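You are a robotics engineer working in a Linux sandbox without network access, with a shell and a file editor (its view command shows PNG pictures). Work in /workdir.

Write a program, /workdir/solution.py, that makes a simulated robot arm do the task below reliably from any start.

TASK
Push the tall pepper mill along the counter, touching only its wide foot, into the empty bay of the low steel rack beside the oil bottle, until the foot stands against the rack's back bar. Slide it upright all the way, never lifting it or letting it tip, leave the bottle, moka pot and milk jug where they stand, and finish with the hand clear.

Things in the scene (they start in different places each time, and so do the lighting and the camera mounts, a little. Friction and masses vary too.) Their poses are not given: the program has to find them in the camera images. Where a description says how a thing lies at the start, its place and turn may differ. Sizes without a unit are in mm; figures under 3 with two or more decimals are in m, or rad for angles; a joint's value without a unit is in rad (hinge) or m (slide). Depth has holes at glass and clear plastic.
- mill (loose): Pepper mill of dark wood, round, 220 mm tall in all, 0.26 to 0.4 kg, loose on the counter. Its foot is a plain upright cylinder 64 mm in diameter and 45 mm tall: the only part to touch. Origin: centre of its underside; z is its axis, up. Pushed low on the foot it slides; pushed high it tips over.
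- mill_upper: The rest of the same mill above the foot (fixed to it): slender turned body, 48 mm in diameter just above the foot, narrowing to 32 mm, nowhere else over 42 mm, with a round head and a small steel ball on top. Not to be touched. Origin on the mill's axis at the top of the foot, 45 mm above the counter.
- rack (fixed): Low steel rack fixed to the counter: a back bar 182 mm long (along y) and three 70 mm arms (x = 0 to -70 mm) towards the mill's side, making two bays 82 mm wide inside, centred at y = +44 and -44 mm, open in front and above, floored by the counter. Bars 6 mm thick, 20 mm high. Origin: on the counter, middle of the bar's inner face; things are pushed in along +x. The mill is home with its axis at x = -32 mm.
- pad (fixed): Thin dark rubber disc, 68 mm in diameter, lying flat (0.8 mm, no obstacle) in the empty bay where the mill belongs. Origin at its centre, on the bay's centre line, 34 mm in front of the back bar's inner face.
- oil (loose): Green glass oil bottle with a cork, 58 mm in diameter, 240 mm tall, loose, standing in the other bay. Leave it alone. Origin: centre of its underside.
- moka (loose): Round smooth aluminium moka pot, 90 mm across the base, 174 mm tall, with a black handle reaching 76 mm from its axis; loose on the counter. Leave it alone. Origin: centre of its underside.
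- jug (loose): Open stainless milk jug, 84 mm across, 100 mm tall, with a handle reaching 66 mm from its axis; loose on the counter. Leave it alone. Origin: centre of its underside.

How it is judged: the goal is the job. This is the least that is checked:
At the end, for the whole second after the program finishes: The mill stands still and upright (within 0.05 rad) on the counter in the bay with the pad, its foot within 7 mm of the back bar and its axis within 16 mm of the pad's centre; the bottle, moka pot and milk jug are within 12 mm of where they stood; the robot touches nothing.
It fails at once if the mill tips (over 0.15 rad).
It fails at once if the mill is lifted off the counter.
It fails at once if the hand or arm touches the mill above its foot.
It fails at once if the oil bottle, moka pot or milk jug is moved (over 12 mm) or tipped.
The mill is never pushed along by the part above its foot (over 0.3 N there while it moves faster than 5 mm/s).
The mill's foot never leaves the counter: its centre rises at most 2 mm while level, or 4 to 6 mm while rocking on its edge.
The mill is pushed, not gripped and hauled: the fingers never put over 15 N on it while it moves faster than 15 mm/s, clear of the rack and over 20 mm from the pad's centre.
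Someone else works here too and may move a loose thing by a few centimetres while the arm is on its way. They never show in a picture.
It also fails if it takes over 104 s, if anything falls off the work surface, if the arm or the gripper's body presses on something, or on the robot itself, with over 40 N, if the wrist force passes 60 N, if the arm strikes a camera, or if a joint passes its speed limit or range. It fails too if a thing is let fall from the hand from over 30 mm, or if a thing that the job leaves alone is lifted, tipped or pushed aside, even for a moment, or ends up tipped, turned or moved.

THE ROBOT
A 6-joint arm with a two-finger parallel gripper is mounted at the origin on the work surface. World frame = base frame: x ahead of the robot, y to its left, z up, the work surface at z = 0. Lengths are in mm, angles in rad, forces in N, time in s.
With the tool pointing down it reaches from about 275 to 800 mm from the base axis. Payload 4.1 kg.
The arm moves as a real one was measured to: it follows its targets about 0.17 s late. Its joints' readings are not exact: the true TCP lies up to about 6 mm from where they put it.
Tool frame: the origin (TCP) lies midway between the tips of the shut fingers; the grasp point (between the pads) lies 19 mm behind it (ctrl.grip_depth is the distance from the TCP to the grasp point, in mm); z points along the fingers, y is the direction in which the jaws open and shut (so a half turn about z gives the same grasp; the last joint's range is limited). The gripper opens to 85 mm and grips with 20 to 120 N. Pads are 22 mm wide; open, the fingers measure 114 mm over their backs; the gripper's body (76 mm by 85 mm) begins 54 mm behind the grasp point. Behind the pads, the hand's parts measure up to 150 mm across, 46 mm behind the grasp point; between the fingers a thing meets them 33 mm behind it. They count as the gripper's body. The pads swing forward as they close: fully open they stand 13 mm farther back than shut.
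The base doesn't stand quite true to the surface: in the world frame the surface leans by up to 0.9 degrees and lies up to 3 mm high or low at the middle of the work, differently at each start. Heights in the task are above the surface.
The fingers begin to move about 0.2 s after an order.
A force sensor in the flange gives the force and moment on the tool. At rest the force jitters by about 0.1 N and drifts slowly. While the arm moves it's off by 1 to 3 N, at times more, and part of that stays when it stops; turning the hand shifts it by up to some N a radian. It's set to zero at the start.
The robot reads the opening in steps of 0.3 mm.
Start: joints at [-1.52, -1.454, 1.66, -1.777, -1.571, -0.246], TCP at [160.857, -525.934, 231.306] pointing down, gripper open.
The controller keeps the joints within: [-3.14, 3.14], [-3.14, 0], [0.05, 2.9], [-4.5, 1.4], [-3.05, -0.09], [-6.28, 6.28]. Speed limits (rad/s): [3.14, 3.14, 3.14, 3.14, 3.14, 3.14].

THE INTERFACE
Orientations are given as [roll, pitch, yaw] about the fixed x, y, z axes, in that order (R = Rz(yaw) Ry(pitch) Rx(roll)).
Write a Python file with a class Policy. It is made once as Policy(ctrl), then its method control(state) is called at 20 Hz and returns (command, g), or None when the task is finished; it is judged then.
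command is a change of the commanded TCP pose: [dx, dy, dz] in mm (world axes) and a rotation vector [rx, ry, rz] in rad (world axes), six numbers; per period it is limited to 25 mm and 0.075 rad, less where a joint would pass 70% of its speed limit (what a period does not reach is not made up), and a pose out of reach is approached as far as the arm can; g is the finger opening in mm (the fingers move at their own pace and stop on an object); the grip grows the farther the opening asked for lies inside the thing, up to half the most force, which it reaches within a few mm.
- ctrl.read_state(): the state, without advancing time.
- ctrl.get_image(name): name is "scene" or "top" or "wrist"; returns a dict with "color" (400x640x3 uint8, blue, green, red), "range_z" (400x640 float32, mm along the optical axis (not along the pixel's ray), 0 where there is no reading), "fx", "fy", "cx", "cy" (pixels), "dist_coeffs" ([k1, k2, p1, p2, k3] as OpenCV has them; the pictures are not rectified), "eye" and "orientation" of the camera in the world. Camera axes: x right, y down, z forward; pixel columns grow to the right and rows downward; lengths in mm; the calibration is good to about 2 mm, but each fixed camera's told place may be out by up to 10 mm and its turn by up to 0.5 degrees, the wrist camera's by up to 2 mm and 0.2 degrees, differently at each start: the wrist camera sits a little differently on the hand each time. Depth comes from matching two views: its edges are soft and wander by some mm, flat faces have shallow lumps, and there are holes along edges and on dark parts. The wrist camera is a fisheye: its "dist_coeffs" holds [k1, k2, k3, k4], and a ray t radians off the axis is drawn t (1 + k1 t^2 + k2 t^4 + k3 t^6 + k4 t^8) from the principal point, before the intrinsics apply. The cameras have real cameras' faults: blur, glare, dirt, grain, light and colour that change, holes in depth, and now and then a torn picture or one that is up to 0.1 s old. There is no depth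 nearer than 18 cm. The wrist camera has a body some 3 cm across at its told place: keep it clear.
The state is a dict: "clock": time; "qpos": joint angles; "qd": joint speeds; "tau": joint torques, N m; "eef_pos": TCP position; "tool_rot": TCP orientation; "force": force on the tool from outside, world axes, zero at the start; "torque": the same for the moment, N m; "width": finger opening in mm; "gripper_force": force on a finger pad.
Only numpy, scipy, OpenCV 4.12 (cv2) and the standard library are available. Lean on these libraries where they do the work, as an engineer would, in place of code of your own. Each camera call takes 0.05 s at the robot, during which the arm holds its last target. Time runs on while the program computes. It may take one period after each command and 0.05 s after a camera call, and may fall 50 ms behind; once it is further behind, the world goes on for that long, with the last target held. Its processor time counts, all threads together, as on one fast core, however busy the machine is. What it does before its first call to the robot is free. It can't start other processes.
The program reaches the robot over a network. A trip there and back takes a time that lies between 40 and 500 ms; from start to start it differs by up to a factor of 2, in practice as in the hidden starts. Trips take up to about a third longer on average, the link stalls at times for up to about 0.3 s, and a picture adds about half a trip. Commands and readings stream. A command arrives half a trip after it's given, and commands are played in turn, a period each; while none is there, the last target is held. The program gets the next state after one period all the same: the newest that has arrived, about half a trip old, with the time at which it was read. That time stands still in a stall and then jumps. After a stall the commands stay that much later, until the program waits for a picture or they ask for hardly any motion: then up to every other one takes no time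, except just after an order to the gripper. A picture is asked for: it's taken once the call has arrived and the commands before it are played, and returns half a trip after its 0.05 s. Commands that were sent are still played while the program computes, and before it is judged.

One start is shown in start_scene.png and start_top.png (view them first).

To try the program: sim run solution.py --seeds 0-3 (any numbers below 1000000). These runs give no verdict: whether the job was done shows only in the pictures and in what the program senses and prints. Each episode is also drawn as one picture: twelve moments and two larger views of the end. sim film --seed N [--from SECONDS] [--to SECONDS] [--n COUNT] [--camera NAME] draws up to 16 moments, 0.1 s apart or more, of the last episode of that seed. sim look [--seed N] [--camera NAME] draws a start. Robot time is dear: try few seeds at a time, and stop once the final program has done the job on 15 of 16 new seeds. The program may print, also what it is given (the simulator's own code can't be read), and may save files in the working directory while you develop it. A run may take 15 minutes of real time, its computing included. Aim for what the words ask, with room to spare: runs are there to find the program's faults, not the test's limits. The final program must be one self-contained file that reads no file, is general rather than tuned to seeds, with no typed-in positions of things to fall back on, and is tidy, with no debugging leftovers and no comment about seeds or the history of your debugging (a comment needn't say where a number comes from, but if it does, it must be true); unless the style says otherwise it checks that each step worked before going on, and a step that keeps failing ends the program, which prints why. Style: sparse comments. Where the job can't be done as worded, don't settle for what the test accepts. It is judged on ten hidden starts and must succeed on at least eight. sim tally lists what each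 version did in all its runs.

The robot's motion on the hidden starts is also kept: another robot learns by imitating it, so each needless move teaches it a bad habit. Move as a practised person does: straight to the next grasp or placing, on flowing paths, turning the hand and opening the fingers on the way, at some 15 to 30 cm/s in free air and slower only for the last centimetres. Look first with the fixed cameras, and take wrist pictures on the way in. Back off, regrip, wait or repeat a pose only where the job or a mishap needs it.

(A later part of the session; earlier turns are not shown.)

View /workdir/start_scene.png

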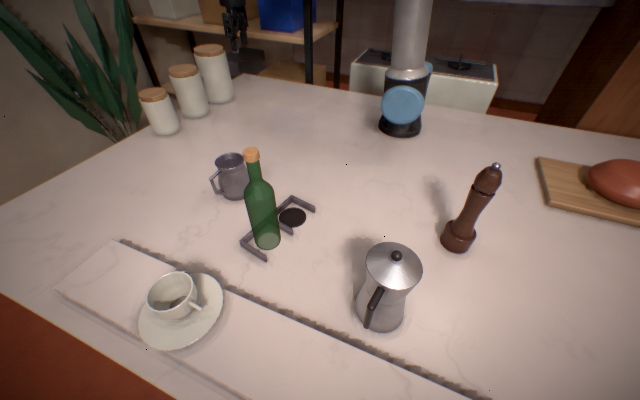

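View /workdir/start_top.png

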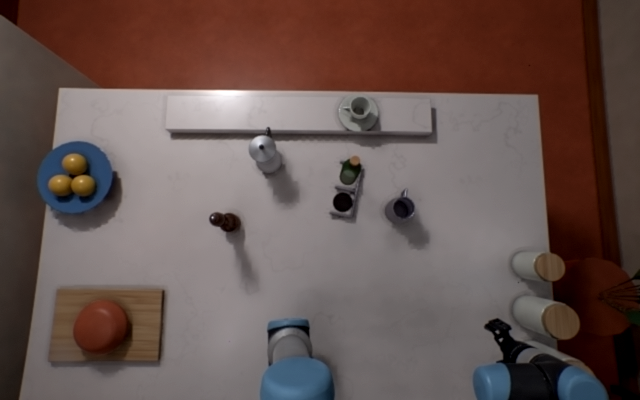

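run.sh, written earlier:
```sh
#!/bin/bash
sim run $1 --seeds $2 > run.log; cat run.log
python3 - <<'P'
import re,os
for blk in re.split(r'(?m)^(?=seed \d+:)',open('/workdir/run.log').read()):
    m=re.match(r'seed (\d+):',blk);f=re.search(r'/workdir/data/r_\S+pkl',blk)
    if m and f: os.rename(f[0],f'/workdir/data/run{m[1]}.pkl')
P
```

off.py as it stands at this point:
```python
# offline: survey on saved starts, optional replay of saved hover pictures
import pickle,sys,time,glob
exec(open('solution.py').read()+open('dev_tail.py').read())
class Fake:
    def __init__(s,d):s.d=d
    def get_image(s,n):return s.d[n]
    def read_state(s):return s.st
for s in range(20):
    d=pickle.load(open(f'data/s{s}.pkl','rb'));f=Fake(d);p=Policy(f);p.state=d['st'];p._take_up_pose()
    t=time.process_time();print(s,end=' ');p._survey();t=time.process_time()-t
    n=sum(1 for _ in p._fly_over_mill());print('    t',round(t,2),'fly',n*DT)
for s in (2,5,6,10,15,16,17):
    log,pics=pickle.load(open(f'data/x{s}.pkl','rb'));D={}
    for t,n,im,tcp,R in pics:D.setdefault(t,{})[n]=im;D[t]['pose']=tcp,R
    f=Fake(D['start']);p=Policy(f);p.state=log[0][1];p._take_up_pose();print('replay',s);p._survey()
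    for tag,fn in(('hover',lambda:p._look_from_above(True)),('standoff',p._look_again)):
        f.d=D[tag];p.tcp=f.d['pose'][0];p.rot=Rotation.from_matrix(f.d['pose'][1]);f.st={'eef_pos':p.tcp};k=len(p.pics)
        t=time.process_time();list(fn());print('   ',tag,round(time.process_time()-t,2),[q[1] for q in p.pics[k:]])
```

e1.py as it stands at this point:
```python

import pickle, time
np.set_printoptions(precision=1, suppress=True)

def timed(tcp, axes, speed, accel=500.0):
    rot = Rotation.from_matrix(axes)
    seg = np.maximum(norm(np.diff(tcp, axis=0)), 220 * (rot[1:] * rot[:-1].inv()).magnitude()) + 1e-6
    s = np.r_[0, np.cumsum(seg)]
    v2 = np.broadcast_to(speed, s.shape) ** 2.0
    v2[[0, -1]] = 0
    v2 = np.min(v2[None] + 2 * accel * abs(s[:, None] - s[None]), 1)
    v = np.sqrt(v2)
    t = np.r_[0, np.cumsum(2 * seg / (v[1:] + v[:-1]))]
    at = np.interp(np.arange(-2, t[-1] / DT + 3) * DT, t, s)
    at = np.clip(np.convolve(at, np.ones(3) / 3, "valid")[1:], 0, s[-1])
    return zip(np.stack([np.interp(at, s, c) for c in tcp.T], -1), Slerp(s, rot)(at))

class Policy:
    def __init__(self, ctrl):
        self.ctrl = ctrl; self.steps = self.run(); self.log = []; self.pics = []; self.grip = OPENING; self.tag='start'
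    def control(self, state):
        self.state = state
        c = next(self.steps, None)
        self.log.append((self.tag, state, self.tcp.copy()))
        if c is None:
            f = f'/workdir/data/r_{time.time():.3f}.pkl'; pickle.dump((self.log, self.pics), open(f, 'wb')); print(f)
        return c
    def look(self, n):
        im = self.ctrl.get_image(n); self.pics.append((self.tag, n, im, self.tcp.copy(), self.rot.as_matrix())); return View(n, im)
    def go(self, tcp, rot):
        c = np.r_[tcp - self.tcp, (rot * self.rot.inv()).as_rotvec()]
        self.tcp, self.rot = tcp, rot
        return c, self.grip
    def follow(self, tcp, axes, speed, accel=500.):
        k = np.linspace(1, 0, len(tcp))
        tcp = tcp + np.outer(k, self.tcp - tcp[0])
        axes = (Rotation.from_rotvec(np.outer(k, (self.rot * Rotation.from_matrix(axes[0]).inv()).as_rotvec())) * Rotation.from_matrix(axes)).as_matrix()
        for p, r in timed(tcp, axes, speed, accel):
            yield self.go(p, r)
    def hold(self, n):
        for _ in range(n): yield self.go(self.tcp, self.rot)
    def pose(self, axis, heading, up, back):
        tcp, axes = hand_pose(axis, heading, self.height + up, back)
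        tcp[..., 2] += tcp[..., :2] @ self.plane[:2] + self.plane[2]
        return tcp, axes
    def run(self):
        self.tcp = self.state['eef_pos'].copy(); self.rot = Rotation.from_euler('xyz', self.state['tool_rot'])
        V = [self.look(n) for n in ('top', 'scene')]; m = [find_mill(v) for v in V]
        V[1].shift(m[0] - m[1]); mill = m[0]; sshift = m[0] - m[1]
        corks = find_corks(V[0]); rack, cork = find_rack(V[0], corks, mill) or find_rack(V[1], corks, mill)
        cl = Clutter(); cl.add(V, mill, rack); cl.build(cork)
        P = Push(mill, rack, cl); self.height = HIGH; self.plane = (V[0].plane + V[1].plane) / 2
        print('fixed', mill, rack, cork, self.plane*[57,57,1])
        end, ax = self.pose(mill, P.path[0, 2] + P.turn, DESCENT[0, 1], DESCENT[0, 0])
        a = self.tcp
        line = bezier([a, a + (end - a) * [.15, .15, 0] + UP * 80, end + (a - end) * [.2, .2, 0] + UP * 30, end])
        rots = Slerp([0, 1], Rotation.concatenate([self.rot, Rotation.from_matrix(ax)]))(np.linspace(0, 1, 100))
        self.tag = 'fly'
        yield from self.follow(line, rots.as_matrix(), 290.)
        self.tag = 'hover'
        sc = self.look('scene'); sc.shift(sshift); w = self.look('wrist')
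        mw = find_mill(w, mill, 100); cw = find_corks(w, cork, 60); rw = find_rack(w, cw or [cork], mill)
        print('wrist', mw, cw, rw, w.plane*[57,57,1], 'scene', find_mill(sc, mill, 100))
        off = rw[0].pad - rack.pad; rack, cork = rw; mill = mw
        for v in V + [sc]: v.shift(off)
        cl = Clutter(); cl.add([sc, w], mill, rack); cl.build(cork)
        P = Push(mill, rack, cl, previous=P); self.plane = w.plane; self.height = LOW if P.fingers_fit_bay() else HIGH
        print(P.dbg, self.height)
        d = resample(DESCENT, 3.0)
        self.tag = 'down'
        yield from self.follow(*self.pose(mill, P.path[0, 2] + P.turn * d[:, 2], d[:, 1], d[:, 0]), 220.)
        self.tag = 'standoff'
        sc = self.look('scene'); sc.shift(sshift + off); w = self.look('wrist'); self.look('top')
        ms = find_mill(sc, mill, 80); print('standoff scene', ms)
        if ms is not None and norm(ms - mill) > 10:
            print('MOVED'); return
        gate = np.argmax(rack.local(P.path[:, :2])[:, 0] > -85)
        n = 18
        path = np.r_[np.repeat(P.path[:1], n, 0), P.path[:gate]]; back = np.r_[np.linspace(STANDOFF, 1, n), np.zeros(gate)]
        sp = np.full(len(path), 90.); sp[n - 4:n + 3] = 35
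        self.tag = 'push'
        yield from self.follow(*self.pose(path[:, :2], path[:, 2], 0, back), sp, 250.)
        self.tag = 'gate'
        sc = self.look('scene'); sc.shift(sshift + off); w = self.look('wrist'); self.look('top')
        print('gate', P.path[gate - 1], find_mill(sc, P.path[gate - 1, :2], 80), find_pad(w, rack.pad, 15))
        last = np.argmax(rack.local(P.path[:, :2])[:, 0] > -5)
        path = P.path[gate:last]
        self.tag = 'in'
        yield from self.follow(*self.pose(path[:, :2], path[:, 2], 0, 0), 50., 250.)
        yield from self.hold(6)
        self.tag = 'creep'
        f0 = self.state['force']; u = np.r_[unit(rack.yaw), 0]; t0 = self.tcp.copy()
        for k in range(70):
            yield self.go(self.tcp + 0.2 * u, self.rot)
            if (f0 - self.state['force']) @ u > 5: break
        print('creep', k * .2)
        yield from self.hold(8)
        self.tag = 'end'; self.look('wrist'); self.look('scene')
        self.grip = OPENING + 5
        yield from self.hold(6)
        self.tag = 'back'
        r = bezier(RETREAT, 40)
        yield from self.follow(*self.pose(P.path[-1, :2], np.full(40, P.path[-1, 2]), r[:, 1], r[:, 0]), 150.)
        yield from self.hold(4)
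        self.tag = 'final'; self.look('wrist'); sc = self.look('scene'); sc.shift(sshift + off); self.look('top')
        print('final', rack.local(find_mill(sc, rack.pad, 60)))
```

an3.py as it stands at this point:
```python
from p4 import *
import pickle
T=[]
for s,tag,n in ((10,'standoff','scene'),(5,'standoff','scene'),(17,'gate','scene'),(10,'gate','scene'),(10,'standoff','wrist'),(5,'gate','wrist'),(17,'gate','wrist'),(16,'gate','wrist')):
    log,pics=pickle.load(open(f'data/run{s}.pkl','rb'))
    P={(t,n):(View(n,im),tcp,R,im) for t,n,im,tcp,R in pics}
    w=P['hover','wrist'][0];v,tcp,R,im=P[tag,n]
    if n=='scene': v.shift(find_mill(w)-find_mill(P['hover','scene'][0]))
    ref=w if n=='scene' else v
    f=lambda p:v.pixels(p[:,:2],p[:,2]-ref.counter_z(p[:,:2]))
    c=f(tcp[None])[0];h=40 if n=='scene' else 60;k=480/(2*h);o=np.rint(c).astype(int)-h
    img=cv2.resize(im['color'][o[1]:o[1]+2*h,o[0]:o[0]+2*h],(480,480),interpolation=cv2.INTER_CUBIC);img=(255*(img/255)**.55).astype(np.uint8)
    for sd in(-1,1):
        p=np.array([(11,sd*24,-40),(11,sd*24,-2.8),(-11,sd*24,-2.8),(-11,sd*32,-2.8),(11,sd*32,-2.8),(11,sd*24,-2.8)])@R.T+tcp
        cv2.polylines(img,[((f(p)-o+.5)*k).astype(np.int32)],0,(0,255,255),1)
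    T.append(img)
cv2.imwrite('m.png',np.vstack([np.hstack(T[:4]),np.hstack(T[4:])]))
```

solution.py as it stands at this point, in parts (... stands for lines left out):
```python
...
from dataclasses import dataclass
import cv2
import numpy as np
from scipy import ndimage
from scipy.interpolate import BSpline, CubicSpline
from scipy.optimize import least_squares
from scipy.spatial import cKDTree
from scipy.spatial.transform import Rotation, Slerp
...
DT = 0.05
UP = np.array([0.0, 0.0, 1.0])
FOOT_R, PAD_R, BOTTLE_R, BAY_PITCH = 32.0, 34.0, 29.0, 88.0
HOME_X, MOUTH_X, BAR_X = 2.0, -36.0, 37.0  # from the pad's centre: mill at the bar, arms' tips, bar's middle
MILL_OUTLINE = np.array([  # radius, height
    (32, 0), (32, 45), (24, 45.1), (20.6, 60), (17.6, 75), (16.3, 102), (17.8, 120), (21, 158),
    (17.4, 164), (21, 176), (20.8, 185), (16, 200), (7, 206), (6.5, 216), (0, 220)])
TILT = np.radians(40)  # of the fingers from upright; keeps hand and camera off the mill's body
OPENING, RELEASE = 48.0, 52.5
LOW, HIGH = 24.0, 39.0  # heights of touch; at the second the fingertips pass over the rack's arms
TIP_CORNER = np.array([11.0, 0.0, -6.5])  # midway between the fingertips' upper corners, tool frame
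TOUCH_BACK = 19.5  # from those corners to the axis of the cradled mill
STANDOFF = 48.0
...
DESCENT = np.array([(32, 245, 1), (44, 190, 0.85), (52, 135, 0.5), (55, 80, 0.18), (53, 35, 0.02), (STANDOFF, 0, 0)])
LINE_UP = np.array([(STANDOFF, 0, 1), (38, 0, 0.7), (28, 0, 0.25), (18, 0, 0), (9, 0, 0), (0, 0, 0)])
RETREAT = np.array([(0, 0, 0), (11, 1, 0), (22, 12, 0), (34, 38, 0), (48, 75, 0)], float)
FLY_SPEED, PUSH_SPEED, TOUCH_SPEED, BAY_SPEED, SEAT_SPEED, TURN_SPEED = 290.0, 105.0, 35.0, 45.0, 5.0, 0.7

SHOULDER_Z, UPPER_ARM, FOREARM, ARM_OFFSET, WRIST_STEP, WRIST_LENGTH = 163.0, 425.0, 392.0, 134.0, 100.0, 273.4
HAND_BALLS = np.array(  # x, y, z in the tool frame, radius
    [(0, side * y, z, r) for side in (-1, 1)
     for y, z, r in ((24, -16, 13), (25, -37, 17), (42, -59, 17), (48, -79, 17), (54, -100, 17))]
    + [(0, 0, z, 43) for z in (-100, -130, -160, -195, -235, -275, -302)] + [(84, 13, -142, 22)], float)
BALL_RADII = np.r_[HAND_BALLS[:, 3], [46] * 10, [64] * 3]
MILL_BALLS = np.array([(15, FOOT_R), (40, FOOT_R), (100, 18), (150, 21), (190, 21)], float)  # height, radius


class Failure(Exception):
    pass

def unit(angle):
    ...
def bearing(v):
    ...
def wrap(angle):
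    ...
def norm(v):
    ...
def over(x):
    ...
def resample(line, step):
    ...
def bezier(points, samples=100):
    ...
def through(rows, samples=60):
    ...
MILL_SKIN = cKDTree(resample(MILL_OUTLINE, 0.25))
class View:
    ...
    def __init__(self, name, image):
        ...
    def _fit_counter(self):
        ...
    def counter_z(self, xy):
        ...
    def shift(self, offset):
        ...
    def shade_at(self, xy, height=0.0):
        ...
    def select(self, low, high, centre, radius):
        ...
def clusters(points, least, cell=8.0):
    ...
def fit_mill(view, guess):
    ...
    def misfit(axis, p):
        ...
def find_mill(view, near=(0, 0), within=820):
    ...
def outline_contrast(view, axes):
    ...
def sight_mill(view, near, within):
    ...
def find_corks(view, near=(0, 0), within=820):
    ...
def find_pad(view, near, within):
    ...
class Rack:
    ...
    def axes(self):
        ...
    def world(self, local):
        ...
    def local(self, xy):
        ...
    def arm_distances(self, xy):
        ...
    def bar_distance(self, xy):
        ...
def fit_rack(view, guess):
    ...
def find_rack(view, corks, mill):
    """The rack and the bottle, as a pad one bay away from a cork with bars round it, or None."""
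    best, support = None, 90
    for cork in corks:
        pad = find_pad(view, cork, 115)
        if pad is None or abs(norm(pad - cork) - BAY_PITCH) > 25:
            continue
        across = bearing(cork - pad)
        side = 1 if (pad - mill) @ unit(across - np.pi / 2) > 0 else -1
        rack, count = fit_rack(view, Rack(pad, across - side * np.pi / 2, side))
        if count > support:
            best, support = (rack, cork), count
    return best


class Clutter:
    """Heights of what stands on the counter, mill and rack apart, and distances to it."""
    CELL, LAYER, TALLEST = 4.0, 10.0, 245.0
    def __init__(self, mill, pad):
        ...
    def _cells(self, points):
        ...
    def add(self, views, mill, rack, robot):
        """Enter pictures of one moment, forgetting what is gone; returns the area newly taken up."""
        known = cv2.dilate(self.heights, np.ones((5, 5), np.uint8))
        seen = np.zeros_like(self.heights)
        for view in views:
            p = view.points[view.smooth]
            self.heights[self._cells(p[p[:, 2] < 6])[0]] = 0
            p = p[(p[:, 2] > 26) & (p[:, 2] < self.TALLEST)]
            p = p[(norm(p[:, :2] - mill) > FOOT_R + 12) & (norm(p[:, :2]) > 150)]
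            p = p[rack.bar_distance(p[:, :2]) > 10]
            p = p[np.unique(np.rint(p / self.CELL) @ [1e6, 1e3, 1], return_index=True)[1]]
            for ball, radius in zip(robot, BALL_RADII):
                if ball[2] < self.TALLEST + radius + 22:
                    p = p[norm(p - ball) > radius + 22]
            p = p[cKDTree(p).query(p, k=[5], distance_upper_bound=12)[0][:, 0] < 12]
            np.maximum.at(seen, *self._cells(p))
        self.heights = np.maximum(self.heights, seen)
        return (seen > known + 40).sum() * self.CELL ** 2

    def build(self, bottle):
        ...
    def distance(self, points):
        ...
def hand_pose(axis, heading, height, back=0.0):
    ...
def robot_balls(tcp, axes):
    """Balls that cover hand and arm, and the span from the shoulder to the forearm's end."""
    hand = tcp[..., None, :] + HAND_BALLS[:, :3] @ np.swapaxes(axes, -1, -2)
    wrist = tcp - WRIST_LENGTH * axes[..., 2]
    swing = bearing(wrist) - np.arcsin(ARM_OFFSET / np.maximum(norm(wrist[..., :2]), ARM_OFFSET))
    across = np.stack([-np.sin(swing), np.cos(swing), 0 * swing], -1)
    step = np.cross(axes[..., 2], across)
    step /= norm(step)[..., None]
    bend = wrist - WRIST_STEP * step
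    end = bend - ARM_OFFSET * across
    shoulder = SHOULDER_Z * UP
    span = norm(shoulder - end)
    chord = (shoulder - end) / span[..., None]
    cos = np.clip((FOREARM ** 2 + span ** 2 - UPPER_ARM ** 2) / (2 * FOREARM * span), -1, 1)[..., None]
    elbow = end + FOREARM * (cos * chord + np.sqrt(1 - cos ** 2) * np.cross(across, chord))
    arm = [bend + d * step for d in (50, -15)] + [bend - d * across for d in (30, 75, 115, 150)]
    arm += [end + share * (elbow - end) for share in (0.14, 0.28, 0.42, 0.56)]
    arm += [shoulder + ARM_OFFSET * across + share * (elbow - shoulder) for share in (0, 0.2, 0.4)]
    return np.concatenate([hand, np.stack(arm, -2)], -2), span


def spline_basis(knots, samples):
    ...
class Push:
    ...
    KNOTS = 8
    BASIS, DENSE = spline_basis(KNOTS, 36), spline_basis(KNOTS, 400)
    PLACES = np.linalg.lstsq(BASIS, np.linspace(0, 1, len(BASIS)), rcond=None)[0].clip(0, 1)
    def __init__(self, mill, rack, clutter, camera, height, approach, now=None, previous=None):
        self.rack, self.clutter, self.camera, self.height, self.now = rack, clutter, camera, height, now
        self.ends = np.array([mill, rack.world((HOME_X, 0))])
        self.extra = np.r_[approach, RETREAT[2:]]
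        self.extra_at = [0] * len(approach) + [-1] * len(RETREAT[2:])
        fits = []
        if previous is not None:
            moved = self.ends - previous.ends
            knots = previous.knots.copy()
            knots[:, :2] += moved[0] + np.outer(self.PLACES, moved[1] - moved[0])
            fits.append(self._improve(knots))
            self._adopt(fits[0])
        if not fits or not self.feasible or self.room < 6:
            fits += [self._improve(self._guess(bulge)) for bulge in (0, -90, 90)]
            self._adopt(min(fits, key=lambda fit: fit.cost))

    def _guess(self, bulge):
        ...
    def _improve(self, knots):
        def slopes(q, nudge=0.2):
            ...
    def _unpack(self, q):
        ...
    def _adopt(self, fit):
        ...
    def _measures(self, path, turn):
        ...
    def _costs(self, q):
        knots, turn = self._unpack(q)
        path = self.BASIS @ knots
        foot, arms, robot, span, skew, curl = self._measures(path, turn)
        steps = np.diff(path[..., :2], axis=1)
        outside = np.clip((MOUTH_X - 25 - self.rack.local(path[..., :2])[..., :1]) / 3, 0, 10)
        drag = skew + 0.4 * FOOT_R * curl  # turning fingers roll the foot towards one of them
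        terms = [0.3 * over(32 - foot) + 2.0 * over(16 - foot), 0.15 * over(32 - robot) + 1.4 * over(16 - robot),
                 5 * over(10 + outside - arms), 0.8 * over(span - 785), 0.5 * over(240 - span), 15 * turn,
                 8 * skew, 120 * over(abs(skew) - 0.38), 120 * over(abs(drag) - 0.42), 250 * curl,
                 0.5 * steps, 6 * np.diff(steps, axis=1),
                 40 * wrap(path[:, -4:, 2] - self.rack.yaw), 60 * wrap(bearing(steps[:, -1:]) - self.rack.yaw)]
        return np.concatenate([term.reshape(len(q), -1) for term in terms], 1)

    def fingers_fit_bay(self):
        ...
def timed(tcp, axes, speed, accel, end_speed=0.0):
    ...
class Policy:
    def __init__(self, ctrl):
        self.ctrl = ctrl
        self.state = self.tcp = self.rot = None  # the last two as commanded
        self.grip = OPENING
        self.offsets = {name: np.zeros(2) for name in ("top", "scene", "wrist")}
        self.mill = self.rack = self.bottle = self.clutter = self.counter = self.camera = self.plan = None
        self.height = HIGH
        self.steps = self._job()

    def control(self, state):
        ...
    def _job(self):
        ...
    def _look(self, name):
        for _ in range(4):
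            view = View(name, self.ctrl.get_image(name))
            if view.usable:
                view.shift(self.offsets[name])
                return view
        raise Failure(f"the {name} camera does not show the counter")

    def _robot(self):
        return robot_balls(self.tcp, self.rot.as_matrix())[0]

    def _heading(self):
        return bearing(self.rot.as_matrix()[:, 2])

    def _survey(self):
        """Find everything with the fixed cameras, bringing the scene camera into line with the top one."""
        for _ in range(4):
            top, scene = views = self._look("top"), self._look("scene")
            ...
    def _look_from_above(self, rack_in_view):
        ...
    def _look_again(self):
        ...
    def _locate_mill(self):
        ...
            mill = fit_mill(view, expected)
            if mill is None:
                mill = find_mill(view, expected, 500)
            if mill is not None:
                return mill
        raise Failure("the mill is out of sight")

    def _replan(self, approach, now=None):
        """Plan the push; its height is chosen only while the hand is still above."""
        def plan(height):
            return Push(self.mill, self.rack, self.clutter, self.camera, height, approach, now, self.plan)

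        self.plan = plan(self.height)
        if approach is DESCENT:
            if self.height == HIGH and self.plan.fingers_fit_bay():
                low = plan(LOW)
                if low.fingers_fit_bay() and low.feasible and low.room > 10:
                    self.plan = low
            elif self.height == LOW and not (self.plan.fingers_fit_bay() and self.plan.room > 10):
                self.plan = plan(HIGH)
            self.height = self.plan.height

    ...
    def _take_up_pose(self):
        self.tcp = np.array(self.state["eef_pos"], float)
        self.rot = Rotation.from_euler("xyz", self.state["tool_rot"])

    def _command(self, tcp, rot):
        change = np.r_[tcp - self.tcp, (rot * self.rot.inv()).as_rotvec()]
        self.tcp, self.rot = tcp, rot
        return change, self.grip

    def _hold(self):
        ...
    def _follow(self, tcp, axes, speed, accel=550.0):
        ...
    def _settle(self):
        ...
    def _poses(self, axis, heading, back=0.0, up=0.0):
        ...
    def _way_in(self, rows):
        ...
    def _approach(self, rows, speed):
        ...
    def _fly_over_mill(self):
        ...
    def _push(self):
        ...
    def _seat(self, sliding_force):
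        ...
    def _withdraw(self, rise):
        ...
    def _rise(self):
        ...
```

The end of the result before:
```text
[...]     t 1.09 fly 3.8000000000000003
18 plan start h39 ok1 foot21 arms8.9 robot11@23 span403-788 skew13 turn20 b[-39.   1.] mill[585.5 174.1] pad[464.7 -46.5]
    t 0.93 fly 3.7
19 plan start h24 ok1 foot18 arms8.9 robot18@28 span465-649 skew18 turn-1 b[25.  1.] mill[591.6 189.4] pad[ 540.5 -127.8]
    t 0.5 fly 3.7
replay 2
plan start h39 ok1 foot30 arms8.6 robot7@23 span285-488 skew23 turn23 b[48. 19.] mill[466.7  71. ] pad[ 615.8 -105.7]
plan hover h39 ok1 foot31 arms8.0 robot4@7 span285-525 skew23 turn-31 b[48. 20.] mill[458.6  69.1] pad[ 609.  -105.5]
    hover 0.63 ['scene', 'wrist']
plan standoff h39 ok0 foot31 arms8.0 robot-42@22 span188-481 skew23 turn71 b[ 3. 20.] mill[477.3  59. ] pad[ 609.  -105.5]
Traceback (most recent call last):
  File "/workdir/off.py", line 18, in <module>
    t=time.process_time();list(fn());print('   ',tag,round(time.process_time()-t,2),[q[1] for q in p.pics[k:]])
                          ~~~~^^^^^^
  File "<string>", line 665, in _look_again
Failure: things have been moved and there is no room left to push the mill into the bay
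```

```bash
cd /workdir; python3 - <<'E'
s=open('solution.py').read()
s=s.replace("BALL_RADII = np.r_[HAND_BALLS[:, 3], [46] * 10, [64] * 3]","BALL_RADII = np.r_[HAND_BALLS[:, 3], [46] * 10]")
s=s.replace("""    arm += [shoulder + ARM_OFFSET * across + share * (elbow - shoulder) for share in (0, 0.2, 0.4)]
""","")
s=s.replace("(30, 75, 115, 150)","(30, 70, 108, 142)")
s=s.replace("(norm(p[:, :2]) > 150)]","(norm(p[:, :2]) > self.BASE_R)]")
s=s.replace("CELL, LAYER, TALLEST = 4.0, 10.0, 245.0","CELL, LAYER, TALLEST, BASE_R = 4.0, 10.0, 245.0, 275.0")
s=s.replace("""            for ball, radius in zip(robot, BALL_RADII):
""","""            for ball, radius in zip(robot, np.resize(BALL_RADII, len(robot))):
""")
s=s.replace('''    def _robot(self):
        return robot_balls(self.tcp, self.rot.as_matrix())[0]
''','''    def _robot(self):
        """Balls round the robot as a picture may show it: at its target or still on the way there."""
        trail = self.trail[-1::-3]
        return robot_balls(np.array([p[0] for p in trail]), np.array([p[1].as_matrix() for p in trail]))[0].reshape(-1, 3)
''')
s=s.replace("""        self.rot = Rotation.from_euler("xyz", self.state["tool_rot"])
""","""        self.rot = Rotation.from_euler("xyz", self.state["tool_rot"])
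        self.trail = [(self.tcp, self.rot)]
""")
s=s.replace("""        self.tcp, self.rot = tcp, rot
        return""","""        self.tcp, self.rot = tcp, rot
        self.trail = self.trail[-9:] + [(tcp, rot)]
        return""")
s=s.replace("self.state = self.tcp = self.rot = None  # the last two as commanded","self.state = None\n        self.tcp = self.rot = self.trail = None  # as commanded")
open('solution.py','w').write(s)
t=open('off.py').read()
t=t.replace("f.st={","p.trail=[(p.tcp+UP*z,p.rot) for z in (80,70,60,40,30,20,10,5,2,0)];f.st={")
open('off.py','w').write(t)
E
OMP_NUM_THREADS=1 python3 off.py; cat > an4.py <<'E'
from solution import *
import pickle
for s in (5,6,10,15,16,17):
    log,pics=pickle.load(open(f'data/x{s}.pkl','rb'))
    P={(t,n):(View(n,im),tcp,R) for t,n,im,tcp,R in pics}
    for tag in('gate','end'):
      for n in ('scene','top'):
        if (tag,n) not in P: continue
        v,tcp,R=P[tag,n];m=find_mill(v,tcp[:2]+25*unit(bearing(R[:,2])),50)
        if m is None: continue
        B,_=robot_balls(tcp,R);B=B[18:]
        dm=lambda p:np.hypot(norm(p[:,:2]-m),over(p[:,2]-200))-21
        p=v.points[v.smooth&(v.points[:,2]>175)];p=p[(norm(p[:,None]-B).min(1)<64)&(dm(p)>7)]
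        print(s,tag,n,'model',(dm(B)-46).min().round(),'measured',np.sort(dm(p))[5].round() if len(p)>5 else None)
E
python3 an4.py
```

```text
0 plan start h39 ok1 foot29 arms9.0 robot14@23 span457-658 skew14 turn0 b[ 23. -17.] mill[547.5 220.9] pad[ 507.3 -138.8]
    t 0.84 fly 3.75
1 plan start h39 ok1 foot25 arms8.9 robot13@23 span458-786 skew18 turn13 b[-35.   0.] mill[669.8 149.1] pad[588.9 -44. ]
    t 1.31 fly 3.8000000000000003
2 plan start h39 ok1 foot30 arms8.4 robot8@7 span239-491 skew22 turn0 b[59. 18.] mill[466.7  71. ] pad[ 615.8 -105.7]
    t 0.68 fly 3.0500000000000003
3 plan start h39 ok1 foot32 arms9.0 robot14@23 span450-665 skew9 turn0 b[4. 9.] mill[596.7 139.5] pad[587.3 -88.3]
    t 0.47 fly 3.6
4 plan start h39 ok1 foot28 arms8.8 robot16@23 span436-573 skew3 turn0 b[33.  4.] mill[497.3 210. ] pad[ 595.9 -237.8]
    t 0.68 fly 3.6
5 plan start h24 ok1 foot26 arms8.9 robot28@23 span408-563 skew10 turn0 b[29.  0.] mill[465.  237.3] pad[ 507.5 -153.4]
    t 0.44 fly 3.6500000000000004
6 plan start h39 ok1 foot24 arms9.0 robot14@23 span381-782 skew11 turn0 b[-25.   0.] mill[561.5 200.2] pad[468.4 -85.2]
    t 0.91 fly 3.75
7 plan start h24 ok1 foot29 arms8.9 robot19@23 span377-598 skew19 turn0 b[18.  0.] mill[538.3 148.5] pad[ 470.  -214.3]
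    t 0.45 fly 3.5
8 plan start h39 ok1 foot29 arms8.9 robot13@23 span240-746 skew11 turn0 b[-37.  -0.] mill[506.  200.9] pad[ 383.4 -179.7]
    t 0.83 fly 3.6500000000000004
9 plan start h24 ok1 foot26 arms9.0 robot25@2 span385-556 skew8 turn0 b[14.  1.] mill[482.9 174.8] pad[ 510.4 -113.5]
    t 0.49 fly 3.5
10 plan start h39 ok1 foot28 arms8.0 robot10@13 span415-623 skew23 turn0 b[22. 16.] mill[606.3 101.2] pad[ 694.8 -168.8]
    t 0.67 fly 3.5
11 plan start h24 ok1 foot27 arms8.8 robot28@0 span280-505 skew2 turn0 b[49.  1.] mill[421.4 105.1] pad[ 556.7 -226.5]
    t 0.44 fly 3.1500000000000004
12 plan start h39 ok1 foot34 arms8.6 robot13@23 span390-538 skew8 turn0 b[39. 10.] mill[452.5 220.2] pad[ 628.4 -201.4]
    t 0.49 fly 3.6
13 plan start h24 ok1 foot31 arms8.9 robot16@23 span479-635 skew8 turn0 b[26.  4.] mill[560.1 241.3] pad[ 622.7 -241.8]
    t 0.49 fly 3.8000000000000003
14 plan start h24 ok1 foot23 arms8.8 robot26@0 span237-448 skew17 turn0 b[38.  1.] mill[473.2  37.2] pad[560.  -60.6]
    t 0.58 fly 3.0
15 plan start h39 ok1 foot26 arms8.8 robot12@7 span319-798 skew17 turn44 b[-44.  -0.] mill[648.6  49.1] pad[ 403.2 -189.6]
    t 1.07 fly 3.45
16 plan start h39 ok1 foot27 arms8.1 robot10@7 span381-593 skew20 turn0 b[16. 14.] mill[566.2  89. ] pad[ 613.5 -108.8]
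    t 0.75 fly 3.4000000000000004
17 plan start h39 ok1 foot24 arms9.0 robot14@23 span422-785 skew19 turn14 b[-21.   1.] mill[655.5 154.2] pad[ 514.5 -245.7]
    t 1.14 fly 3.8000000000000003
18 plan start h39 ok1 foot21 arms8.9 robot14@23 span408-785 skew9 turn7 b[-25.   1.] mill[585.5 174.1] pad[464.7 -46.5]
    t 1.1 fly 3.7
19 plan start h24 ok1 foot18 arms9.0 robot23@0 span465-650 skew17 turn0 b[24.  1.] mill[591.6 189.4] pad[ 540.5 -127.8]
    t 0.62 fly 3.7
replay 2
plan start h39 ok1 foot30 arms8.6 robot8@7 span239-491 skew22 turn-0 b[59. 18.] mill[466.7  71. ] pad[ 615.8 -105.7]
plan hover h39 ok1 foot32 arms7.9 robot5@7 span260-525 skew22 turn-30 b[47. 19.] mill[458.6  69.1] pad[ 609.  -105.5]
    hover 0.97 ['scene', 'wrist']
plan standoff h39 ok1 foot32 arms8.0 robot5@7 span188-485 skew22 turn29 b[45. 19.] mill[477.3  59. ] pad[ 609.  -105.5]
    standoff 0.61 ['scene', 'wrist']
replay 5
plan start h24 ok1 foot26 arms8.9 robot28@23 span408-563 skew10 turn0 b[29.  0.] mill[465.  237.3] pad[ 507.5 -153.4]
plan hover h24 ok1 foot25 arms9.0 robot24@23 span411-585 skew8 turn-4 b[28.  1.] mill[463.6 235.2] pad[ 509.8 -153.7]
    hover 0.26 ['scene', 'wrist']
    standoff 0.14 ['scene']
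replay 6
plan start h39 ok1 foot24 arms9.0 robot14@23 span381-782 skew11 turn0 b[-25.   0.] mill[561.5 200.2] pad[468.4 -85.2]
plan hover h39 ok1 foot28 arms9.0 robot14@23 span384-780 skew10 turn2 b[-24.   0.] mill[565.9 203.4] pad[472.6 -82.9]
    hover 0.7 ['scene', 'wrist']
    standoff 0.14 ['scene']
replay 10
plan start h39 ok1 foot28 arms8.0 robot10@13 span415-623 skew23 turn0 b[22. 16.] mill[606.3 101.2] pad[ 694.8 -168.8]
plan hover h39 ok1 foot29 arms8.2 robot8@7 span414-623 skew22 turn-2 b[23. 14.] mill[607.2  98.6] pad[ 698.7 -172. ]
    hover 0.4 ['scene', 'wrist']
    standoff 0.18 ['scene']
replay 15
plan start h39 ok1 foot26 arms8.9 robot12@7 span319-798 skew17 turn44 b[-44.   0.] mill[648.6  49.1] pad[ 403.2 -189.6]
plan hover h39 ok1 foot29 arms8.9 robot12@8 span324-798 skew16 turn45 b[-44.   1.] mill[649.9  41.5] pad[ 406.6 -193.4]
    hover 0.82 ['scene', 'wrist']
    standoff 0.52 ['scene', 'wrist']
replay 16
plan start h39 ok1 foot27 arms8.1 robot10@7 span381-593 skew20 turn0 b[16. 14.] mill[566.2  89. ] pad[ 613.5 -108.8]
plan hover h39 ok1 foot13 arms8.2 robot7@7 span389-627 skew22 turn7 b[ 6. 14.] mill[596.3  92.1] pad[623.1 -99.3]
    hover 0.46 ['scene', 'wrist', 'scene', 'wrist']
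    standoff 0.14 ['scene']
replay 17
plan start h39 ok1 foot24 arms9.0 robot14@23 span422-785 skew19 turn14 b[-21.   1.] mill[655.5 154.2] pad[ 514.5 -245.7]
plan hover h39 ok1 foot24 arms9.0 robot13@23 span429-784 skew20 turn15 b[-22.   1.] mill[667.2 143.8] pad[ 525.1 -255.8]
    hover 0.85 ['scene', 'wrist']
    standoff 0.15 ['scene']
5 gate scene model 55.0 measured 51.0
5 gate top model 54.0 measured 68.0
5 end scene model 69.0 measured 65.0
6 gate scene model 16.0 measured 22.0
6 gate top model 15.0 measured 40.0
6 end scene model 54.0 measured 52.0
10 gate scene model 165.0 measured 201.0
10 gate top model 170.0 measured 200.0
10 end scene model 56.0 measured 61.0
15 gate scene model 5.0 measured 26.0
15 gate top model 3.0 measured 57.0
15 end scene model 66.0 measured 75.0
16 gate scene model 151.0 measured 154.0
16 gate top model 143.0 measured 158.0
16 end scene model 91.0 measured 95.0
17 gate scene model 69.0 measured 69.0
17 gate top model 54.0 measured 76.0
17 end scene model 101.0 measured 103.0
```

```bash
cd /workdir; python3 - <<'E'
s=open('solution.py').read()
a=s.index("    def _replan(");b=s.index("    # Moving")
s=s[:a]+'''    def _replan(self, approach, now=None):
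        """Plan a low push, or a higher one where that would be cramped."""
        for height in (LOW, HIGH) if self.height == LOW else (HIGH,):
            self.height = height
            self.plan = Push(self.mill, self.rack, self.clutter, self.camera, height, approach, now, self.plan)
            if self.plan.feasible and self.plan.room > 14 and self.plan.fingers_fit_bay():
                break

'''+s[b:]
s=s.replace("        self.height = HIGH\n","        self.height = LOW\n")
s=s.replace("""0.15 * over(32 - robot) + 1.4 * over(16 - robot),
""","""
                 0.15 * over(32 - robot) + 1.2 * over(17 - robot) + 4 * over(10 - robot),
""").replace("over(16 - foot), \n","over(16 - foot),\n")
s=s.replace("or self.room < 6:","or self.room < 4:")
open('solution.py','w').write(s)
E
OMP_NUM_THREADS=1 python3 off.py | cut -c1-100 | grep -v '^    t'; cat solution.py dev_tail.py > dev.py; ./run.sh dev.py 0-3
```

```text
0 plan start h39 ok1 foot29 arms9.0 robot10@23 span385-648 skew12 turn0 b[26. 15.] mill[547.5 220.9]
1 plan start h39 ok1 foot25 arms8.9 robot14@23 span458-785 skew16 turn15 b[-37.  -0.] mill[669.8 149
2 plan start h39 ok1 foot30 arms8.5 robot8@7 span240-492 skew22 turn0 b[59. 18.] mill[466.7  71. ] p
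3 plan start h39 ok1 foot32 arms9.0 robot14@23 span449-664 skew9 turn0 b[4. 9.] mill[596.7 139.5] pa
4 plan start h39 ok1 foot28 arms8.8 robot16@23 span437-580 skew3 turn0 b[32.  4.] mill[497.3 210. ] 
5 plan start h24 ok1 foot26 arms8.9 robot28@23 span408-563 skew10 turn0 b[29.  0.] mill[465.  237.3]
6 plan start h39 ok1 foot24 arms8.9 robot14@23 span381-787 skew17 turn-0 b[-27.  -0.] mill[561.5 200
7 plan start h24 ok1 foot29 arms8.9 robot18@23 span377-598 skew19 turn0 b[18.  0.] mill[538.3 148.5]
8 plan start h39 ok1 foot29 arms8.9 robot13@23 span240-747 skew15 turn0 b[-37.  -0.] mill[506.  200.
9 plan start h24 ok1 foot26 arms9.0 robot25@2 span385-556 skew8 turn0 b[14.  1.] mill[482.9 174.8] p
10 plan start h39 ok1 foot29 arms7.3 robot5@13 span397-712 skew25 turn0 b[ 18. -16.] mill[606.3 101.
11 plan start h24 ok1 foot27 arms8.8 robot28@0 span280-505 skew2 turn0 b[49.  1.] mill[421.4 105.1] 
12 plan start h39 ok1 foot34 arms8.6 robot13@23 span390-536 skew8 turn0 b[39. 10.] mill[452.5 220.2]
13 plan start h39 ok1 foot31 arms8.9 robot20@23 span480-655 skew5 turn0 b[23.  0.] mill[560.1 241.3]
14 plan start h24 ok1 foot23 arms8.8 robot26@0 span238-448 skew18 turn0 b[38.  1.] mill[473.2  37.2]
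15 plan start h39 ok1 foot26 arms8.8 robot12@7 span319-798 skew17 turn43 b[-44.   0.] mill[648.6  49
16 plan start h39 ok1 foot27 arms8.2 robot10@7 span384-587 skew20 turn0 b[17. 14.] mill[566.2  89. ]
17 plan start h39 ok1 foot24 arms9.0 robot13@23 span421-785 skew19 turn14 b[-21.   1.] mill[655.5 15
18 plan start h39 ok1 foot21 arms8.9 robot14@23 span407-785 skew10 turn7 b[-25.   1.] mill[585.5 174
19 plan start h24 ok1 foot18 arms8.9 robot23@0 span465-650 skew17 turn0 b[24.  1.] mill[591.6 189.4]
replay 2
plan start h39 ok1 foot30 arms8.6 robot8@7 span240-492 skew22 turn0 b[59. 18.] mill[466.7  71. ] pad
plan hover h39 ok1 foot32 arms7.7 robot5@7 span240-525 skew23 turn-41 b[58. 19.] mill[458.6  69.1] p
    hover 0.31 ['scene', 'wrist']
plan standoff h39 ok1 foot32 arms7.7 robot5@7 span188-484 skew23 turn22 b[52. 19.] mill[477.3  59. ]
    standoff 0.26 ['scene', 'wrist']
replay 5
plan start h24 ok1 foot26 arms8.9 robot28@23 span408-563 skew10 turn0 b[29.  0.] mill[465.  237.3] p
plan hover h24 ok1 foot25 arms8.9 robot24@23 span411-585 skew8 turn-4 b[28.  1.] mill[463.6 235.2] p
    hover 0.27 ['scene', 'wrist']
    standoff 0.14 ['scene']
replay 6
plan start h39 ok1 foot24 arms8.9 robot14@23 span381-787 skew17 turn-0 b[-27.  -0.] mill[561.5 200.2
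plan hover h39 ok1 foot28 arms8.9 robot13@23 span384-780 skew16 turn3 b[-25.   0.] mill[565.9 203.4]
    hover 0.25 ['scene', 'wrist']
    standoff 0.14 ['scene']
replay 10
plan start h39 ok1 foot29 arms7.3 robot5@13 span397-712 skew25 turn0 b[ 18. -16.] mill[606.3 101.2] 
plan hover h39 ok1 foot29 arms8.2 robot8@7 span415-623 skew22 turn1 b[20. 14.] mill[607.2  98.6] pad
    hover 1.17 ['scene', 'wrist']
    standoff 0.26 ['scene']
replay 15
plan start h39 ok1 foot26 arms8.8 robot12@7 span319-798 skew17 turn43 b[-44.  -0.] mill[648.6  49.1]
plan hover h39 ok1 foot29 arms8.8 robot12@8 span324-798 skew16 turn45 b[-44.  -0.] mill[649.9  41.5]
    hover 0.28 ['scene', 'wrist']
    standoff 0.18 ['scene', 'wrist']
replay 16
plan start h39 ok1 foot27 arms8.2 robot10@7 span384-587 skew20 turn0 b[17. 14.] mill[566.2  89. ] pa
plan hover h39 ok1 foot13 arms8.2 robot8@7 span386-627 skew23 turn8 b[ 5. 13.] mill[596.3  92.1] pad
    hover 0.48 ['scene', 'wrist', 'scene', 'wrist']
    standoff 0.18 ['scene']
replay 17
plan start h39 ok1 foot24 arms9.0 robot13@23 span421-785 skew19 turn14 b[-21.   1.] mill[655.5 154.2
plan hover h39 ok1 foot25 arms9.0 robot13@23 span428-785 skew19 turn15 b[-22.   1.] mill[667.2 143.8
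    hover 0.47 ['scene', 'wrist']
    standoff 0.25 ['scene']
seed 0: ran (17.89 s, 0.86 s of it while the program computed)
  peaks (forces smoothed over 0.04 s; joint_speed as a share of its limit): {'wrist_N': 11.34, 'joint_speed': 0.35}
  printed:
    plan start h39 ok1 foot29 arms9.0 robot10@23 span385-648 skew12 turn0 b[26. 15.] mill[547.5 220.9] pad[ 507.3 -138.8]
    plan hover h39 ok1 foot30 arms8.9 robot9@7 span376-641 skew15 turn-0 b[26. 16.] mill[539.4 217. ] pad[ 503.  -139.9]
    The mill stands against the back bar.
    down:4.8 push:7.1 seat:13.0 back:14.4 final:15.8 | pics t s s w s w
    mill local [3.5 0.6]
    /workdir/data/r_1799218554.608.pkl
seed 1: ran (17.16 s, 1.03 s of it while the program computed)
  peaks (forces smoothed over 0.04 s; joint_speed as a share of its limit): {'wrist_N': 11.96, 'joint_speed': 0.37}
  printed:
    plan start h39 ok1 foot25 arms8.9 robot14@23 span457-785 skew16 turn15 b[-37.  -0.] mill[669.8 149.1] pad[588.9 -44. ]
    plan hover h39 ok1 foot13 arms8.7 robot14@23 span470-786 skew16 turn14 b[-36.  -2.] mill[680.2 134.1] pad[601.2 -55.7]
    The mill stands against the back bar.
    down:5.0 push:7.3 seat:12.3 back:13.6 final:14.9 | pics t s s w s w
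    mill local [2.6 1.8]
    /workdir/data/r_1799218554.993.pkl
seed 2: ran (16.35 s, 0.97 s of it while the program computed)
  peaks (forces smoothed over 0.04 s; joint_speed as a share of its limit): {'wrist_N': 8.7, 'joint_speed': 0.42}; upsets: ['mill was moved 19 mm at 5.9 s']
  printed:
    plan start h39 ok1 foot30 arms8.6 robot8@7 span240-492 skew22 turn0 b[59. 18.] mill[466.7  71. ] pad[ 615.8 -105.7]
    plan hover h39 ok1 foot34 arms8.1 robot7@7 span239-480 skew23 turn2 b[58. 20.] mill[458.4  68.6] pad[ 608.7 -105.9]
    plan standoff h39 ok1 foot34 arms8.1 robot7@7 span240-481 skew22 turn-6 b[64. 20.] mill[476.9  60.1] pad[ 608.7 -105.9]
    The mill stands against the back bar.
    hover:4.2 down:4.5 push:6.4 seat:11.7 back:12.9 final:14.3 | pics t s s w s w w
    mill local [2.8 0.8]
    /workdir/data/r_1799218549.653.pkl
seed 3: ran (16.95 s, 0.78 s of it while the program computed)
  peaks (forces smoothed over 0.04 s; joint_speed as a share of its limit): {'wrist_N': 9.53, 'joint_speed': 0.32}; upsets: ['mill was moved 25 mm at 4.2 s']
  printed:
    plan start h39 ok1 foot32 arms9.0 robot14@23 span449-663 skew9 turn0 b[4. 9.] mill[596.7 139.5] pad[587.3 -88.3]
    plan hover h39 ok1 foot32 arms9.0 robot13@23 span452-666 skew8 turn-3 b[7. 9.] mill[581.5 164. ] pad[588.8 -80.4]
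    The mill stands against the back bar.
    down:4.6 push:6.9 seat:11.7 back:13.3 final:14.7 | pics t s s w s w
    mill local [4.3 0.1]
    /workdir/data/r_1799218549.655.pkl
seed 0 drawn, picture: /workdir/pics/film_31_0.png
seed 1 drawn, picture: /workdir/pics/film_31_1.png
seed 2 drawn, picture: /workdir/pics/film_31_2.png
seed 3 drawn, picture: /workdir/pics/film_31_3.png
4 run
```

```bash
cd /workdir; cat > audit.py <<'E'
from solution import *
import pickle,sys
np.set_printoptions(precision=1,suppress=True,linewidth=170)
def pix(v,p):
    w=np.r_[p[:2],p[2]+v.counter_z(p[:2])];return v.lens.projectPoints(((w-v.eye)@v.R).reshape(1,1,3),np.zeros(3),np.zeros(3),v.K,v.D)[0].ravel()
rows=[]
for s in sys.argv[1:]:
    log,pics=pickle.load(open(f'data/run{s}.pkl','rb'))
    P={(t,n):(View(n,im),im) for t,n,im,tcp,R in pics}
    top=P['start','top'][0];m0=find_mill(top);o=f'seed {s}:'
    things=[]
    for c in clusters(top.select(70,250,(0,0),850),25):
        x=np.median(c[:,:2],0);h=np.percentile(c[:,2],97)
        if x[0]>330 and abs(x[1])<560 and x[0]<790 and (m0 is None or norm(x-m0)>45): things.append((x,h))
    for x,h in things:
        best=None
        for n in('top','scene'):
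            v=P['start',n][0];a,b=(cv2.GaussianBlur(P[t,n][1]['color'],(0,0),.8).astype(np.float32) for t in('start','after'))
            u,w=np.rint(pix(v,np.r_[x,h-15])).astype(int);r=15 if n=='top' else 22
            if min(u,w)<r+8 or u>630-r or w>390-r: continue
            M=cv2.matchTemplate(b[w-r-7:w+r+7,u-r-7:u+r+7],a[w-r:w+r,u-r:u+r],cv2.TM_CCOEFF_NORMED)
            M=cv2.resize(M,None,fx=9,fy=9,interpolation=cv2.INTER_CUBIC);_,q,_,l=cv2.minMaxLoc(M)
            d=norm((np.array(l)+.5)/9-7.5)*norm(np.r_[x,h]-v.eye)/v.K[0,0]
            if best is None or q>best[0]:best=(q,d)
        o+=f" {'oil' if h>215 else 'moka' if h>130 else 'jug'} {best[1]:.1f}mm(q{best[0]:.2f})" if best else ' ?'
    g=np.array([l[1]['gripper_force'] for l in log if l[0]=='push'])
    if g.size and g.max()>0: g=g[np.argmax(g>0):];o+=f' | pad slide {np.median(g):.2f} max {g.max():.2f} zeros {(g==0).sum()} seat max {max(l[1]["gripper_force"] for l in log):.1f}'
    print(o)
    img=np.full((220,700,3),255,np.uint8);t=np.array([l[1]['clock'] for l in log]);p=np.array([l[1]['eef_pos'] for l in log]);k=np.r_[True,np.diff(t)>.02];sp=norm(np.diff(p[k],axis=0))/np.diff(t[k]);sc=690/max(18,t[-1])
    for y in(100,200,300):cv2.line(img,(0,int(210-y*.6)),(700,int(210-y*.6)),(220,220,220))
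    cv2.polylines(img,[np.c_[t[k][1:]*sc,210-sp*.6].astype(np.int32)],0,(0,0,0))
    cv2.polylines(img,[np.c_[t*sc,210-30*np.array([l[1]['gripper_force'] for l in log])].astype(np.int32)],0,(0,0,255));cv2.putText(img,s,(5,20),0,.7,(255,0,0),2)
    w=[im for t,n,im,*_ in pics if n=='wrist'][-1]['color'][60:280,210:430];w=np.clip(w*(170/np.percentile(w,80)),0,255).astype(np.uint8)
    rows.append(np.hstack([img,w]))
if len(rows)%2:rows.append(rows[0]*0)
cv2.imwrite('m.png',np.vstack([np.hstack(rows[i:i+2]) for i in range(0,len(rows),2)]))
E
python3 audit.py 0 1 2 3; sim film --seed 2 --from 6.5 --to 14 --n 12 --camera scene
```

View /workdir/m.png

View /workdir/pics/film_31_2.png

```text
seed 0: oil 0.7mm(q0.97) jug 0.9mm(q0.96) moka 0.5mm(q1.00) | pad slide 0.47 max 0.63 zeros 0 seat max 4.6
seed 1: oil 0.6mm(q0.98) moka 0.3mm(q1.00) jug 0.4mm(q1.00) | pad slide 0.40 max 0.48 zeros 0 seat max 4.7
seed 2: jug 0.9mm(q0.96) oil 1.5mm(q0.96) moka 0.5mm(q1.00) | pad slide 0.39 max 0.44 zeros 0 seat max 3.9
seed 3: oil 0.7mm(q0.97) moka 0.3mm(q1.00) jug 0.5mm(q1.00) | pad slide 0.33 max 0.42 zeros 0 seat max 3.7
picture: /workdir/pics/part_1_2.png
```

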